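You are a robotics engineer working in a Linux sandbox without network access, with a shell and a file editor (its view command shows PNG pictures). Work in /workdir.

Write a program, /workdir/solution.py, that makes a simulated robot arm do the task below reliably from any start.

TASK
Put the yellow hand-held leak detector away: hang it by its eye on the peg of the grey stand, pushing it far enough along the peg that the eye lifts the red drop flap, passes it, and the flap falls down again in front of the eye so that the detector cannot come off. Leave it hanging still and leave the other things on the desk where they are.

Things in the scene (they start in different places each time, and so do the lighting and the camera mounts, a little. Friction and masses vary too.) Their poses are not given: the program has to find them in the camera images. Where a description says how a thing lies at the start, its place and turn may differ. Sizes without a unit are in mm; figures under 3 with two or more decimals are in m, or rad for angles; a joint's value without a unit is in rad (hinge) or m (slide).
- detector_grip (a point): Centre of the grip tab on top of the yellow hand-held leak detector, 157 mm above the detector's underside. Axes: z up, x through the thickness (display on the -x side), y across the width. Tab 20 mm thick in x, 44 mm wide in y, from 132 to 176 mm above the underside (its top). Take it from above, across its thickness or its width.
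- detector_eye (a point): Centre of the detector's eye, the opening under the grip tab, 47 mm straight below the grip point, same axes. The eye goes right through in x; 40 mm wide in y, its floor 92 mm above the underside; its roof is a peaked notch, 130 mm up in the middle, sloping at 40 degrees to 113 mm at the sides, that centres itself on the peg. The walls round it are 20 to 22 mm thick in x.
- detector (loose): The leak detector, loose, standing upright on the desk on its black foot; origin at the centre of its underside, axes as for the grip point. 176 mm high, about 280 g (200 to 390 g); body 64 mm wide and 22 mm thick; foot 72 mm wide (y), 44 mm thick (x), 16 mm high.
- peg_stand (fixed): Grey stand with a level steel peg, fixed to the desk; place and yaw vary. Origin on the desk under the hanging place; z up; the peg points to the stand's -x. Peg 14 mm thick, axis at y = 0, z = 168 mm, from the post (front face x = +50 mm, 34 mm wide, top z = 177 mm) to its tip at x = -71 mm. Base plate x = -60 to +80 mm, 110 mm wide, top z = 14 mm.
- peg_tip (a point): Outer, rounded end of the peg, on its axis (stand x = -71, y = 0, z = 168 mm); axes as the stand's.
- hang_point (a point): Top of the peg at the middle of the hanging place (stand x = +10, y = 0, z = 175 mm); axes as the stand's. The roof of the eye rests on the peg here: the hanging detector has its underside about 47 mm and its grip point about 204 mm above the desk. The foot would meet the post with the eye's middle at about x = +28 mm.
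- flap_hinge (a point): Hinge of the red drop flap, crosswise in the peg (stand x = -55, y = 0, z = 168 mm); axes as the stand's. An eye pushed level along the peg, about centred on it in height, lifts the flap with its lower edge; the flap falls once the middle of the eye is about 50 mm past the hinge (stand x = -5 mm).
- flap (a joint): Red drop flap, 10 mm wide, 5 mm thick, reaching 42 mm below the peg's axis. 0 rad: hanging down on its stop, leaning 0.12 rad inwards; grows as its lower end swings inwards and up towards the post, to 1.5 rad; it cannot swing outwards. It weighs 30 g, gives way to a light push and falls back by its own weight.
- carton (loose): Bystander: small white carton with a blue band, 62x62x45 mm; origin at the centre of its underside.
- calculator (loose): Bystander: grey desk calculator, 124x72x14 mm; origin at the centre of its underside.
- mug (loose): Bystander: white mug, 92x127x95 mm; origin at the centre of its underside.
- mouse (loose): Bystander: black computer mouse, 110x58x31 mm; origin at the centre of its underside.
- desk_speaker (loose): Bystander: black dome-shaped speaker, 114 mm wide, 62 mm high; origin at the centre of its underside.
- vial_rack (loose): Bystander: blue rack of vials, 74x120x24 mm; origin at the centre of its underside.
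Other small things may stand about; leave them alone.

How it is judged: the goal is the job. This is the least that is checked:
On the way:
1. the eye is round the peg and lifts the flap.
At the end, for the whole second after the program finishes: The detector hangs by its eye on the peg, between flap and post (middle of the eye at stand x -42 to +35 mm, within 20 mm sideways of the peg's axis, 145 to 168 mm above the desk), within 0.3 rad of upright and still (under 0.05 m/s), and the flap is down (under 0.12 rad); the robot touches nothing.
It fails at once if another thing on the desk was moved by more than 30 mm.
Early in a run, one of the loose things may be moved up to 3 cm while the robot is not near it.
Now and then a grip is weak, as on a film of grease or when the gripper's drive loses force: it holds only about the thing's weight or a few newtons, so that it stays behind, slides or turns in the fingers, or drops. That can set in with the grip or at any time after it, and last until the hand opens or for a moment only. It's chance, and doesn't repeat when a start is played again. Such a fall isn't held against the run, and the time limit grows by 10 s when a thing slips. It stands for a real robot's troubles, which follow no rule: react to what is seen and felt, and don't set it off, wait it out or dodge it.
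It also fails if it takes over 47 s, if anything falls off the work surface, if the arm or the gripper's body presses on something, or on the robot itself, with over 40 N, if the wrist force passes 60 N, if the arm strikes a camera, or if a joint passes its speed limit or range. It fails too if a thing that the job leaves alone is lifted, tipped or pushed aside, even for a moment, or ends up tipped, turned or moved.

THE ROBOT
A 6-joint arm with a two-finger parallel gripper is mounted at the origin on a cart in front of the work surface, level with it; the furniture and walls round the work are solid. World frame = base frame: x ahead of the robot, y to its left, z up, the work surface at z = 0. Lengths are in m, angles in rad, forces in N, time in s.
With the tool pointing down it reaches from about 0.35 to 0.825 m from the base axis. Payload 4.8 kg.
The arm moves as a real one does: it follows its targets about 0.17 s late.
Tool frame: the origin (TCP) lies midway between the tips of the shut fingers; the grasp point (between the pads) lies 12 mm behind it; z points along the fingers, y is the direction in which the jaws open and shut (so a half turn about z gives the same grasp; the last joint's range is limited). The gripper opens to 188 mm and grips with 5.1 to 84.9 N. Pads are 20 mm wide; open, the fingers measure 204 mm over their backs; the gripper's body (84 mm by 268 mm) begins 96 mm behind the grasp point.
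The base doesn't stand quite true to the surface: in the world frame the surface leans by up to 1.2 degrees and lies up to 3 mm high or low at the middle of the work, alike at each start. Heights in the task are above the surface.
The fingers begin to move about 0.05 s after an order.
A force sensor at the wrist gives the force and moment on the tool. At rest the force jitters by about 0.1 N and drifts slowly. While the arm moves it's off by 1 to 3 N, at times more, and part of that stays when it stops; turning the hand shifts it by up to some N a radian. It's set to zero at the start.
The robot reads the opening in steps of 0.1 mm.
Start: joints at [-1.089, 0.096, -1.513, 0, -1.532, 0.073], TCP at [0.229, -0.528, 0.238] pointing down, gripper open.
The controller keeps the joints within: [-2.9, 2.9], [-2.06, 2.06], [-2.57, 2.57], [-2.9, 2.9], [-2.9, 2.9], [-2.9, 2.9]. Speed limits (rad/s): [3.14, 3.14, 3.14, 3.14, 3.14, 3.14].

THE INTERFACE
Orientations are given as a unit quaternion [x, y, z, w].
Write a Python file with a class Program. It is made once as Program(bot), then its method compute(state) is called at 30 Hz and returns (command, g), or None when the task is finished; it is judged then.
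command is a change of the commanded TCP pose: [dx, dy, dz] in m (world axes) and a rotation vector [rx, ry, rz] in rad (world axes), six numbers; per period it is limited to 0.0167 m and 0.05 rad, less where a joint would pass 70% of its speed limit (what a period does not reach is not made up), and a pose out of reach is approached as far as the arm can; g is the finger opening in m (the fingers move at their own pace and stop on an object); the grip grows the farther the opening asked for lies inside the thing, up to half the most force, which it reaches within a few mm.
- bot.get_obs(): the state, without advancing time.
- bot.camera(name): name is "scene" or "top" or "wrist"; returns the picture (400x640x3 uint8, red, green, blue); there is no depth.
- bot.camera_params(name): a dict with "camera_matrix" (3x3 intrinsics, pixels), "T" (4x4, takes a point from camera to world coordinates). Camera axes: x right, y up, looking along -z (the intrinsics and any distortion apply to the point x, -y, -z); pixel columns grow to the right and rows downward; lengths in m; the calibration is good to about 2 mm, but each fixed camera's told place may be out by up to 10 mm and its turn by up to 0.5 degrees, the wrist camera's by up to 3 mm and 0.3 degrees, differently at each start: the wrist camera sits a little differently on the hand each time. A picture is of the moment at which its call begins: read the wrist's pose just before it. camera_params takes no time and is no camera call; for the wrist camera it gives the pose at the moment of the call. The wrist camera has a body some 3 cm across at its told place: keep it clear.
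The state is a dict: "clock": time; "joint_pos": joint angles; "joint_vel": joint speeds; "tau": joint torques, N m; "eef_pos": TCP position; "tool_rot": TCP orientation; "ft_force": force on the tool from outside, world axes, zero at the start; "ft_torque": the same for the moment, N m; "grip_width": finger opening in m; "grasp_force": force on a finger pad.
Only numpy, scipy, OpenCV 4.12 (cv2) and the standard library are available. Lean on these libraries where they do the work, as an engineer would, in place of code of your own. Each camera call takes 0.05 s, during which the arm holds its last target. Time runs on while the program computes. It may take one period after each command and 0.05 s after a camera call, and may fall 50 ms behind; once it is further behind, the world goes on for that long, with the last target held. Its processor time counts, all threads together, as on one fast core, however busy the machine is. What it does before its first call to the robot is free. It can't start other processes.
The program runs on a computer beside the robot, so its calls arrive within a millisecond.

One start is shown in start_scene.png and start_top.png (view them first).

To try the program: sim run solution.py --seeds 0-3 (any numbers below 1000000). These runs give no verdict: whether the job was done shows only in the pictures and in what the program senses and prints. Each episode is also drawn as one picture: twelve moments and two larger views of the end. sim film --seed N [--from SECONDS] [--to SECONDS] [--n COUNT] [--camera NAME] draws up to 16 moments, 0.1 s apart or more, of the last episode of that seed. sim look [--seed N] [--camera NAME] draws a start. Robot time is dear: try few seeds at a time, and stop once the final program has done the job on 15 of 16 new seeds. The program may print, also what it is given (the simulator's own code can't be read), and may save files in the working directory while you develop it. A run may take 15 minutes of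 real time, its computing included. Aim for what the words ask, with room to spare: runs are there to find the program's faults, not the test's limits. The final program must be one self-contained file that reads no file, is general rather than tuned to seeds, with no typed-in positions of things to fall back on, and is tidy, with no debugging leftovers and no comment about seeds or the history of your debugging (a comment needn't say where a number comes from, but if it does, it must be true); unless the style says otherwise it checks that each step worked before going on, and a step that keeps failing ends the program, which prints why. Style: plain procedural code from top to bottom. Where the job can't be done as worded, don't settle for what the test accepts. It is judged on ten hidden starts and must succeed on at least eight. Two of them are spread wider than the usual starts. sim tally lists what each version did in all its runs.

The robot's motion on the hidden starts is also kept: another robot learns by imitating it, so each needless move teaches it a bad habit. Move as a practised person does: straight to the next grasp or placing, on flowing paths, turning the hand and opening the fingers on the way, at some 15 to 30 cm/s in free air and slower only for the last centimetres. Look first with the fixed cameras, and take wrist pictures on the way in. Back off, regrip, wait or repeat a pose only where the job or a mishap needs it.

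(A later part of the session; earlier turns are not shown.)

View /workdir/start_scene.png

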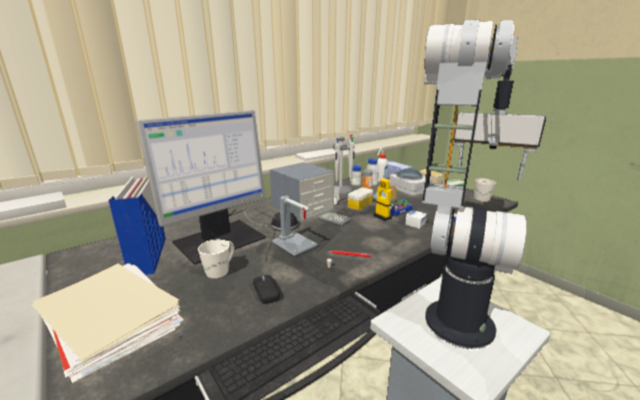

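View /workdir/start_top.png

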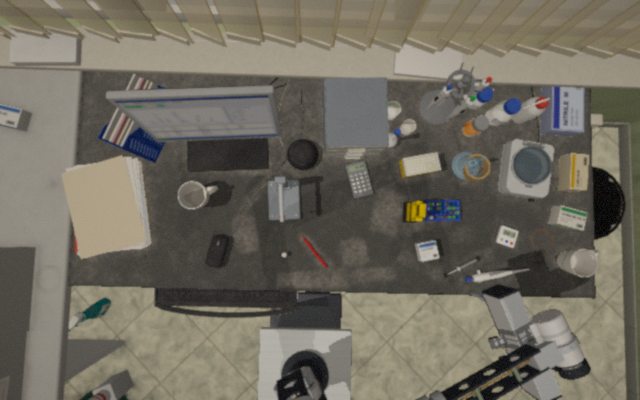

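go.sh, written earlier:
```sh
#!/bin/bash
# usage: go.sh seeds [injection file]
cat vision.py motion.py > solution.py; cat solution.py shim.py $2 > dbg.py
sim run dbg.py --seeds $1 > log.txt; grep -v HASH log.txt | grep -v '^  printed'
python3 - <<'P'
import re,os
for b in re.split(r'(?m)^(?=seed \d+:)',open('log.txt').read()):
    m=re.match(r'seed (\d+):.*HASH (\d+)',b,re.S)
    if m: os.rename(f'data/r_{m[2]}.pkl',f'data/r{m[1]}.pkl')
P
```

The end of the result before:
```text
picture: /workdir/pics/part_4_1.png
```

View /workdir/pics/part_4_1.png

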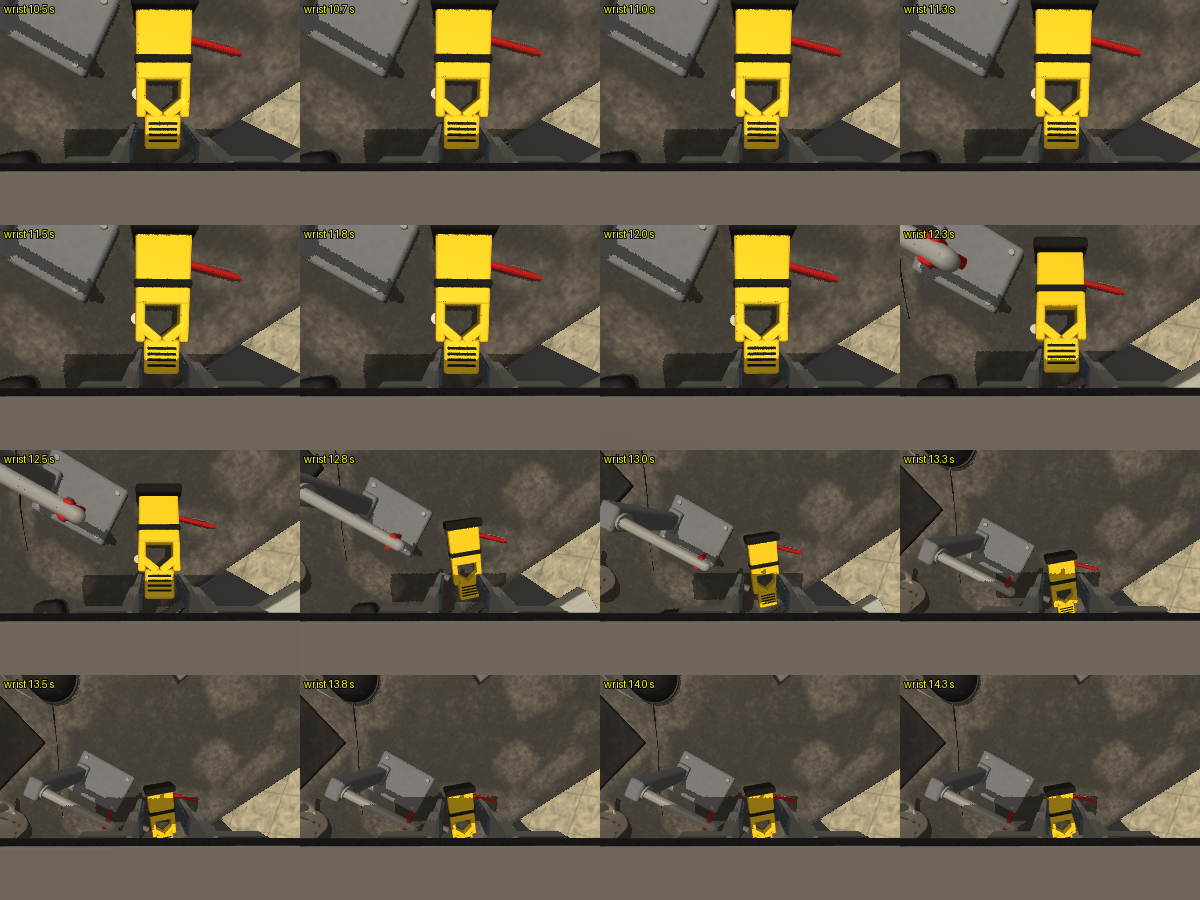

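```bash
cd /workdir; python3 - <<'E'
s=open('motion.py').read()
def rep(a,b):
    global s
    assert s.count(a)==1,(s.count(a),a); s=s.replace(a,b)
rep('''def stop_here(job):''','''def resync(job):
    """With the arm at rest, take its pose as the commanded one: they part where a pose was out of reach."""
    if np.linalg.norm(job.state["eef_pos"] - job.sent_position) > 0.005:
        job.hand = hand_vector(tool_pose(job.state), job.hand[3])
        job.sent_position, job.sent_rotation = job.hand[:3], hand_rotation(job.hand)


def stop_here(job):''')
rep('''        if np.linalg.norm((goal() - job.hand)[:3]) < 0.004:
''','''        if np.linalg.norm(job.state["eef_pos"] - job.hand[:3]) > 0.007:
            yield from hold(job, 0.3)
            resync(job)
        if np.linalg.norm((goal() - job.hand)[:3]) < 0.004:
''')
rep('return "the detector does not keep still"','return "the fingers cannot be brought round the detector"')
rep('''    yield from hold(job, 0.8, lambda: job.state["grasp_force"] > 25)
    if abs(job.state["grip_width"] - width) > 0.005:
        return "the fingers did not close on the detector"
''','''    yield from hold(job, 0.8, lambda: job.state["grasp_force"] > 25 or job.state["grip_width"] < width - 0.006)
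    if abs(job.state["grip_width"] - width) > 0.005:
        return "the fingers did not close on the detector"
    if job.state["grasp_force"] < WEAK:
        return "the grip is weak"
''')
rep("TAB_WIDTH = 0.044\n","TAB_WIDTH = 0.044\nWEAK = 10.0                     # a grip force below this is a failing grip, N\n")
rep('''        if slid > 0.008 and not entering:
            return "the detector slid in the fingers"
''','''        if slid > 0.008 and not entering:
            return "the detector slid in the fingers"
        if job.squeeze < WEAK and not on_peg(eye, -0.10):
            return "the grip has gone weak"
''')
rep('''    job.force += 0.4 * (job.state["ft_force"] - job.force)
''','''    job.force += 0.4 * (job.state["ft_force"] - job.force)
    job.squeeze = max(job.state["grasp_force"], 0.6 * job.squeeze)
''')
rep("force=np.zeros(3),","force=np.zeros(3), squeeze=0.0,")
rep("hand_for_eye(job, x, HANG_Z)","hand_for_eye(job, x, HANG_Z - 0.002)")
rep('''            yield from hold(job, 0.2)
            track_loose(job)
''','''            yield from hold(job, 0.3)
            resync(job)
            track_loose(job)
''')
rep("grips = [(0.0,","grips = [(-0.007,")
rep('''    job.opening = job.gripped_width - 0.003
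    while job.state["grasp_force"] > 9 and job.opening < job.gripped_width:
        job.opening += 0.0002
        yield from hold(job, 0.05)
''','''    job.opening = job.gripped_width - 0.0003
''')
rep('''    pivot = apply(''','''    resync(job)
    pivot = apply(''')
rep("(1, 0.88, 0.76, 0.64, 0.5)]\n    if not track_held(","np.linspace(1, 0.3, 7)]\n    if job.state[\"grip_width\"] < width - 0.006 or not track_held(")
rep('''    yield from set_down(job)
    yield from open_fingers(job)
    return (yield from look_again(job))
''','''    return None
''')
rep('''    job.gripped = job.held
    if trouble:
        return trouble
    return None
''','''    job.gripped = job.held
    return trouble
''')
rep('''lift it so that it swings upright, and set it down."""''','''and lift it so that it swings upright."""''')
s=s.replace("stand_up","right")
a=s.index("    for _ in range(TRIES)");b=s.index("        yield from put_aside(job)\n        lost")
s=s[:a]+'''    for _ in range(TRIES):
        if job.detector.pose[2, 2] < np.cos(0.6):
            trouble = (yield from right(job)) or "the detector had fallen over"
        else:
            trouble = None if on_peg(eye_on_stand(job), hang_x - 0.012) else (yield from hang(job, hang_x))
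            if not trouble:
                trouble = yield from withdraw(job)
                hang_x = HANG_X + 0.013
        if not trouble:
            print("Done: the detector hangs behind the flap.")
            return
        print(f"At {job.state['clock']:.1f} s: {trouble}.")
'''+s[b:]
s=s.replace("TRIES = 5","TRIES = 6").replace("def right(","def swing_upright(").replace("from right(","from swing_upright(")
open('motion.py','w').write(s)
E
./go.sh 1,3 inj_drop.py; python3 show.py 3 7 22 6 | cut -c1-190
```

View /workdir/pics/W.png

```text
seed 1: ran (24.31 s, 0.12 s of it while the program computed)
  peaks (forces smoothed over 0.04 s; joint_speed as a share of its limit): {'wrist_N': 8.34, 'joint_speed': 0.5}
    inject 0.045 4.99 [-0.187 -0.195  0.173]
    At 5.2 s: the detector slid in the fingers.
    At 13.1 s: the detector had fallen over.
    Done: the detector hangs behind the flap.
seed 3: ran (11.65 s, 0.08 s of it while the program computed)
  peaks (forces smoothed over 0.04 s; joint_speed as a share of its limit): {'wrist_N': 7.03, 'joint_speed': 0.35}
    inject 0.045 6.95 [-0.09   0.001  0.17 ]
    At 7.2 s: the detector slipped out of the fingers.
    Stopped: the detector cannot be found.
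seed 1 drawn, picture: /workdir/pics/film_38_1.png
seed 3 drawn, picture: /workdir/pics/film_38_3.png
2 run
7.28 put_aside/open_fingers/hold [485.  37. 201.] err [-10.2  -2.5   1.3] F [ 0.2 -0.3 -1.9] 45.0 0 eye  held 
7.53 look_again/hold [495.  38. 200.] err [ 0.1 -1.6  0.7] F [ 0.2  0.1 -2.1] 85.4 0 eye  held 
7.83 look_again/hold [495.  39. 200.] err [0.2 0.3 0.6] F [-0.1 -0.2 -1.9] 88.9 0 eye  held 
8.13 look_again/hold [494.  40. 200.] err [-0.3  0.5  0.5] F [-0.2 -0.1 -1.8] 88.9 0 eye  held 
8.38 look_again/glide [494.  40. 200.] err [ 0.6  0.6 -3. ] F [-0.2 -0.1 -1.8] 88.9 0 eye  held 
8.58 look_again/glide [492.  39. 203.] err [  6.8   1.4 -27.7] F [ 0.6  0.2 -3.6] 88.9 0 eye  held 
8.78 look_again/glide [484.  38. 233.] err [ 12.6   1.9 -43.1] F [-0.8  0.2 -2.6] 88.9 0 eye  held 
8.98 look_again/glide [471.  36. 276.] err [ 12.8   2.2 -41.5] F [ 1.9 -1.1 -2. ] 88.9 0 eye  held 
9.18 look_again/glide [459.  35. 317.] err [  7.2   1.4 -22.3] F [ 0.3 -0.1 -0.9] 88.9 0 eye  held 
9.38 look_again/hold [453.  34. 337.] err [ 1.   0.6 -2.9] F [-1.  -0.1 -1.5] 88.9 0 eye  held 
9.63 look_again/hold [451.  34. 340.] err [-0.4  0.4 -0.1] F [-0.3  0.1 -1.8] 88.9 0 eye  held 
9.93 look_again/hold [451.  34. 340.] err [-0.5  0.4  0.3] F [-0.3 -0.1 -1.7] 88.9 0 eye  held 
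10.23 look_again/hold [451.  34. 340.] err [-0.5  0.4  0.4] F [-0.2 -0.  -1.8] 88.9 0 eye  held 
support [(7.0, 'D', 0.86), (7.0, 'S', 0.95), (7.2, 'D', 0.26), (7.7, 'D', 0.04), (7.7, 'S', 0.9), (8.0, 'D', 0.04), (8.0, 'S', 0.89), (8.3, 'D', 0.04), (8.3, 'S', 0.9), (9.4, 'D', 0.78), (9.
```

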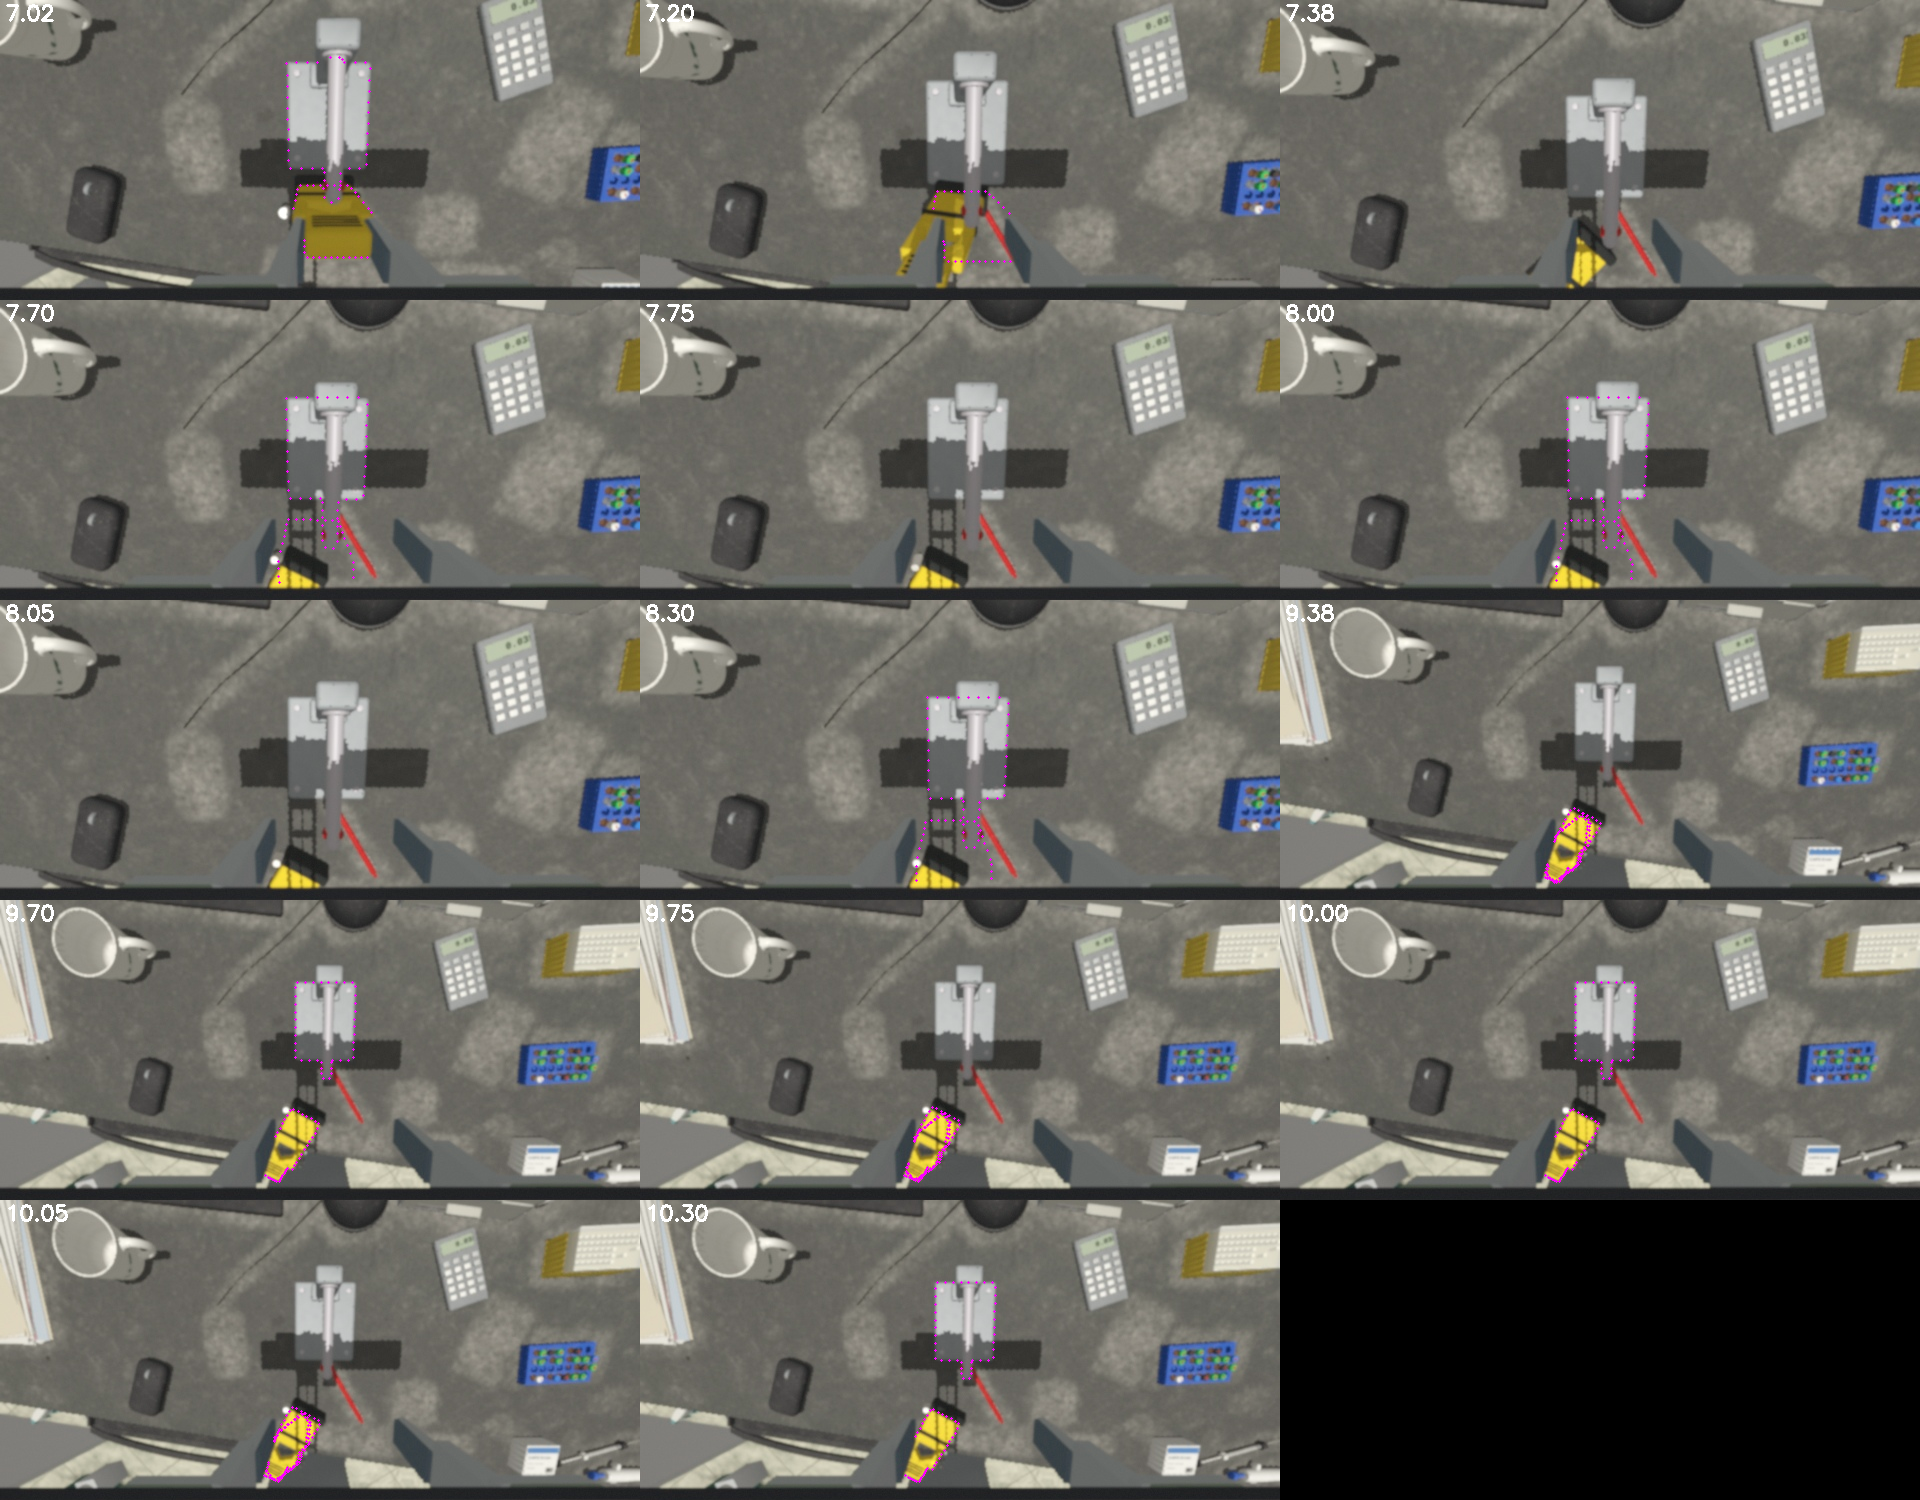

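```bash
cd /workdir; python3 - <<'E'
s=open('motion.py').read()
def rep(a,b):
    global s
    assert s.count(a)==1,(s.count(a),a); s=s.replace(a,b)
a=s.index("def look_again");b=s.index("def hits_stand")
s=s[:a]+'''def picture_at_rest(job):
    """A wrist picture taken once the hand and everything yellow have stopped moving."""
    earlier = None
    for _ in range(10):
        view, _ = wrist_picture(job)
        mask = yellow_mask(view.image, 5)
        if earlier is not None and not cv2.erode(mask ^ earlier, np.ones((3, 3), np.uint8)).any():
            break
        earlier = mask
        yield from hold(job, 0.2)
    resync(job)
    return view


def look_again(job):
    """Find the detector from where the hand is, or else from higher up."""
    near = apply(job.detector.pose, EYE)
    level = make_pose([0, 0, desk_height(job, near)])
    rests = [level @ rest for rest in (STANDING, HANGING, ON_FACE, ON_EDGE)]
    behind = near[:2] - 0.05 * np.array([np.cos(job.hand[3]), np.sin(job.hand[3])])
    behind *= max(1, 0.38 / np.linalg.norm(behind))
    found = search_detector((yield from picture_at_rest(job)), rests, near, 0.3)
    if not found:
        lookout = [raised(job.hand, max(0, 0.24 - job.hand[2])), np.array([*behind, 0.36, job.hand[3], 0, 0])]
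        job.opening = 0.16
        yield from glide(job, lambda: lookout, [0.2, 0.2])
        found = search_detector((yield from picture_at_rest(job)), rests, near, 0.3)
    if not found:
        return "the detector cannot be found"
    job.detector, job.detector_seen = found, job.pictured
    return None


'''+s[b:]
rep('''    known = np.array([job.origin, job.stand.pose[:3, 3]])
''','''    known = np.array([job.origin, job.stand.pose[:3, 3]])
''')
rep('''    if job.origin is None:
        job.origin = apply(job.detector.pose, UNDERSIDE)
''','''    if first:
        job.origin = apply(job.detector.pose, UNDERSIDE)
''')
rep("    midway = (job.hand[3]","    first = job.gripped is None\n    midway = (job.hand[3]")
rep("    yield from step(job, job.hand)\n\n    hang_x","    job.origin = apply(job.detector.pose, UNDERSIDE)\n    yield from step(job, job.hand)\n\n    hang_x")
rep("    along, width = grips[0]\n","    along, width = grips[0] if np.hypot(*goal(grips[0][0])[:2]) > 0.32 else grips[-1]\n")
open('motion.py','w').write(s)
E
./go.sh 3 inj_drop.py; python3 show.py 3 7 26 8 | cut -c1-190
```

View /workdir/pics/W.png

```text
seed 3: ran (36.13 s, 0.16 s of it while the program computed)
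  peaks (forces smoothed over 0.04 s; joint_speed as a share of its limit): {'wrist_N': 8.23, 'joint_speed': 0.48}
    inject 0.045 6.94 [-0.09   0.001  0.171]
    At 7.2 s: the detector slipped out of the fingers.
    At 16.7 s: the detector had fallen over.
    At 27.6 s: the detector had fallen over.
    Done: the detector hangs behind the flap.
seed 3 drawn, picture: /workdir/pics/film_39_3.png
1 run
7.09 thread/glide   [460.  33. 199.] err [-26.1  -4.3   1.2] F [-1.2  0.6 -1.1] 44.8 0 eye [-75.2   0.4 171.6] held [ -0.2   0.5 -10.2][ 0.02 -0.01 -0.01]
7.46 look_again/picture_at_rest/hold [495.  37. 199.] err [-0.3 -1.6  0.7] F [-0.3  0.3 -2. ] 75.1 0 eye  held 
7.78 look_again/picture_at_rest/hold [495.  40. 198.] err [0.1 0.4 0.6] F [-0.3 -0.3 -2. ] 88.9 0 eye  held 
8.09 look_again/glide [494.  40. 205.] err [  3.3   1.2 -31.8] F [ 0.1  0.3 -2.4] 122.9 0 eye  held 
8.36 look_again/glide [484.  38. 248.] err [ 22.8   4.2 -35.1] F [ 1.1  0.1 -1.3] 159.6 0 eye  held 
8.62 look_again/glide [451.  32. 296.] err [ 28.1   4.8 -37.1] F [ 0.   0.2 -1.5] 160.0 0 eye  held 
8.89 look_again/glide [417.  27. 342.] err [ 13.8   2.8 -17.4] F [-0.2 -0.3 -1.5] 160.0 0 eye  held 
9.21 look_again/picture_at_rest/hold [401.  25. 359.] err [-1.1  0.4 -0.6] F [-0.5  0.  -1.6] 160.0 0 eye  held 
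9.57 swing_upright/glide [400.  27. 363.] err [18.9 -7.2  3.3] F [-0.2 -0.4 -0.3] 160.0 0 eye  held 
9.94 swing_upright/glide [359.  45. 364.] err [ 30.1 -13.1   3.7] F [-0.8 -0.4 -0.4] 160.0 0 eye  held 
10.31 swing_upright/glide [311.  68. 364.] err [10.6 -3.2  3.8] F [-2.9  2.5 -1.5] 160.0 0 eye  held 
10.68 swing_upright/close_on/glide [298.  72. 361.] err [-2.1  0.7  6.8] F [-0.7  0.1 -2.4] 122.0 0 eye  held 
11.04 swing_upright/close_on/glide [300.  72. 347.] err [ 0.3  1.1 13.5] F [-0.3  0.2 -1.9] 88.1 0 eye  held 
11.41 swing_upright/close_on/glide [300.  72. 321.] err [-0.4  0.4 20.4] F [-0.2  0.6 -2.6] 88.0 0 eye  held 
11.78 swing_upright/close_on/glide [301.  72. 283.] err [-0.5  0.4 25.8] F [-0.6 -0.3 -2.8] 88.0 0 eye  held 
12.14 swing_upright/close_on/glide [301.  72. 237.] err [-1.   0.6 29.2] F [ 0.1  0.2 -2.3] 88.0 0 eye  held 
12.51 swing_upright/close_on/glide [301.  72. 186.] err [-1.1  0.5 30.2] F [-0.5  0.2 -2.9] 88.0 0 eye  held 
12.88 swing_upright/close_on/glide [302.  72. 136.] err [-0.6  0.7 29.9] F [-0.5  0.  -2.9] 88.0 0 eye  held 
13.24 swing_upright/close_on/glide [303.  72.  87.] err [-0.7  0.7 25.5] F [-1.2 -0.5 -3. ] 88.0 0 eye  held 
13.61 swing_upright/close_on/glide [303.  71.  46.] err [-1.   0.6 19.3] F [-0.7 -0.5 -4. ] 88.0 0 eye  held 
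13.97 swing_upright/close_on/glide [304.  71.  16.] err [-1.   0.6 12. ] F [-0.9  0.4 -2.5] 88.0 0 eye  held 
14.34 swing_upright/close_on/glide [304.  71.  -0.] err [-0.7  0.5  3.8] F [ 0.   0.  -2.4] 88.0 0 eye  held 
14.71 swing_upright/close_on/hold [305.  71.  -4.] err [-0.4  0.5  0.6] F [-0.5  0.2 -2. ] 76.5 0 eye  held 
15.03 swing_upright/glide [304.  70.  -4.] err [ -7.4   3.  -17.8] F [ 0.3  0.2 -4.4] 63.9 19 eye [-230.5   64.9   22. ] held [-49.4   0.4  -6. ][-2.3  -0.06  2.08]
15.29 swing_upright/glide [312.  64.  23.] err [-16.5   6.5 -31.9] F [-1.  -0.6 -5.3] 63.9 19 eye [-223.4   57.6   48.6] held [-49.4   0.4  -6. ][-2.3  -0.06  2.08]
15.56 swing_upright/glide [337.  53.  68.] err [-26.9  14.5 -24.5] F [ 0.  -0.1 -5.1] 63.9 19 eye [-200.3   41.9   92.6] held [-49.4   0.4  -6. ][-2.3  -0.06  2.08]
15.82 swing_upright/glide [371.  35.  98.] err [-22.1  11.9 -10.3] F [-0.2 -0.2 -6. ] 63.9 19 eye [-169.    17.2  122.2] held [-49.4   0.4  -6. ][-2.3  -0.06  2.08]
16.09 swing_upright/glide [395.  20. 111.] err [-3.5 -0.2 -0.5] F [-0.5  0.1 -5.7] 63.9 19 eye [-147.7   -1.8  134.2] held [-49.4   0.4  -6. ][-2.3  -0.06  2.08]
16.36 swing_upright/glide [397.  19. 112.] err [-1.5 -0.7  0.3] F [ 0.  -0.1 -5.4] 63.9 19 eye [-145.7   -2.8  135. ] held [-49.4   0.4  -6. ][-2.3  -0.06  2.08]
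16.62 swing_upright/hold [398.  19. 112.] err [-1.2 -0.7  0.4] F [-0.2  0.2 -5.1] 63.8 42 eye [-145.4   -2.8  135.1] held [-49.4   0.4  -6. ][-2.3  -0.06  2.08]
16.99 put_aside/set_down/lower/glide [396.  21. 110.] err [15.9 -3.5  9.4] F [ 0.5  0.  -5.1] 63.8 42 eye [-147.8    1.9  134.1] held [-10.9   4.  -58.8][-0.15 -0.13  3.1 ]
17.36 put_aside/set_down/lower/glide [379.  26.  95.] err [1.7 0.5 8.3] F [-0.3 -0.3 -5.5] 63.8 42 eye [-163.    10.   119.4] held [-10.9   4.1 -58.4][-0.15 -0.13  3.11]
17.73 put_aside/set_down/lower/glide [377.  26.  87.] err [-0.3  0.5  0.7] F [ 0.4  0.3 -5. ] 63.8 42 eye [-164.3   10.7  110.9] held [-10.9   4.1 -58.1][-0.15 -0.14  3.11]
18.04 look_again/picture_at_rest/hold [377.  27.  87.] err [-0.   0.7  0. ] F [-0.7 -0.1 -2.5] 104.9 0 eye  held 
18.36 look_again/glide [377.  27.  88.] err [-0.1  0.7 -0.3] F [ 0.1  0.2 -1.9] 108.8 0 eye  held 
18.68 look_again/glide [373.  26.  94.] err [ -3.9   0.  -33.3] F [-0.9  0.4 -3.6] 150.6 0 eye  held 
18.94 look_again/glide [375.  26. 143.] err [ -1.6   0.4 -48.7] F [ 0.2  0.8 -1.2] 160.0 0 eye  held 
19.21 look_again/glide [376.  28. 210.] err [ -0.6  -7.6 -59.8] F [ 1.2 -0.2 -2.3] 160.0 0 eye  held 
19.48 look_again/glide [376.  41. 286.] err [  0.2 -12.  -46.2] F [ 0.5 -0.4 -1.9] 160.0 0 eye  held 
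19.74 look_again/glide [375.  57. 342.] err [ -0.5  -4.4 -18.4] F [ 0.2  0.4 -0.4] 160.0 0 eye  held 
20.06 look_again/picture_at_rest/hold [374.  61. 359.] err [-0.8  0.3 -0.6] F [-0.3  0.6 -1.7] 160.0 0 eye  held 
20.43 swing_upright/glide [366.  57. 363.] err [26.4 20.   2.7] F [ 0.2  0.4 -1.9] 160.0 0 eye  held 
20.79 swing_upright/close_on/glide [327.  30. 363.] err [1.3 3.3 3.5] F [-0.5 -0.9 -2.3] 159.1 0 eye  held 
21.16 swing_upright/close_on/glide [324.  27. 357.] err [-0.8  0.4  9.2] F [ 0.1  0.2 -1.3] 77.9 0 eye  held 
21.52 swing_upright/close_on/glide [326.  27. 339.] err [ 0.3  0.4 17.3] F [-0.1 -0.  -1. ] 68.0 0 eye  held 
21.89 swing_upright/close_on/glide [325.  27. 308.] err [-0.3  0.3 24.1] F [ 0.3  0.1 -1.3] 68.0 0 eye  held 
22.26 swing_upright/close_on/glide [325.  27. 266.] err [-0.4  0.3 29. ] F [-0.7  0.7 -0.3] 68.0 0 eye  held 
22.62 swing_upright/close_on/glide [325.  27. 218.] err [-0.4  0.3 31.6] F [-0.  -0.1 -0.6] 68.0 0 eye  held 
22.99 swing_upright/close_on/glide [325.  27. 167.] err [-0.2  0.4 32.7] F [ 0.2 -0.4 -1.1] 68.0 0 eye  held 
23.36 swing_upright/close_on/glide [325.  27. 116.] err [-0.1  0.5 29.9] F [ 0.1 -0.7 -0.6] 68.0 0 eye  held 
23.73 swing_upright/close_on/glide [325.  27.  70.] err [-0.4  0.3 24.5] F [-0.2  0.2 -1.2] 68.0 0 eye  held 
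24.09 swing_upright/close_on/glide [325.  26.  33.] err [-0.5  0.3 17.4] F [-0.1  0.6 -1.8] 68.0 0 eye  held 
24.46 swing_upright/close_on/glide [325.  26.   8.] err [-0.4  0.4  9.2] F [-0.3 -0.  -1.4] 68.0 0 eye  held 
24.82 swing_upright/close_on/glide [325.  26.  -3.] err [-0.4  0.3  1.3] F [-0.   0.3 -2.3] 68.0 0 eye  held 
25.24 swing_upright/glide [325.  26.  -4.] err [-1.1  0.6 -1.6] F [ 0.1  0.3 -1.7] 43.8 42 eye [-180.    -5.1   22.8] held [-6.3  0.7 -8.6][ 2.32 -0.   -2.11]
25.51 swing_upright/glide [324.  25.   0.] err [-11.7   3.4 -24.1] F [-0.7  0.5 -4.3] 44.0 19 eye [-180.8   -6.2   26.7] held [-6.3  0.7 -8.6][ 2.32 -0.   -2.11]
25.77 swing_upright/glide [335.  21.  34.] err [-16.6   5.9 -33.1] F [-5.7  1.1 -3. ] 43.9 18 eye [-170.1  -12.4   60.1] held [-6.3  0.7 -8.6][ 2.32 -0.   -2.11]
support [(7.0, 'D', 0.86), (7.0, 'S', 0.95), (7.2, 'D', 0.31), (9.3, 'D', 0.93), (9.3, 'D', 0.57), (9.3, 'D', 0.43), (9.5, 'D', 0.93), (9.5, 'S', 0.96), (9.6, 'D', 0.93), (9.6, 'S', 0.99), (
```

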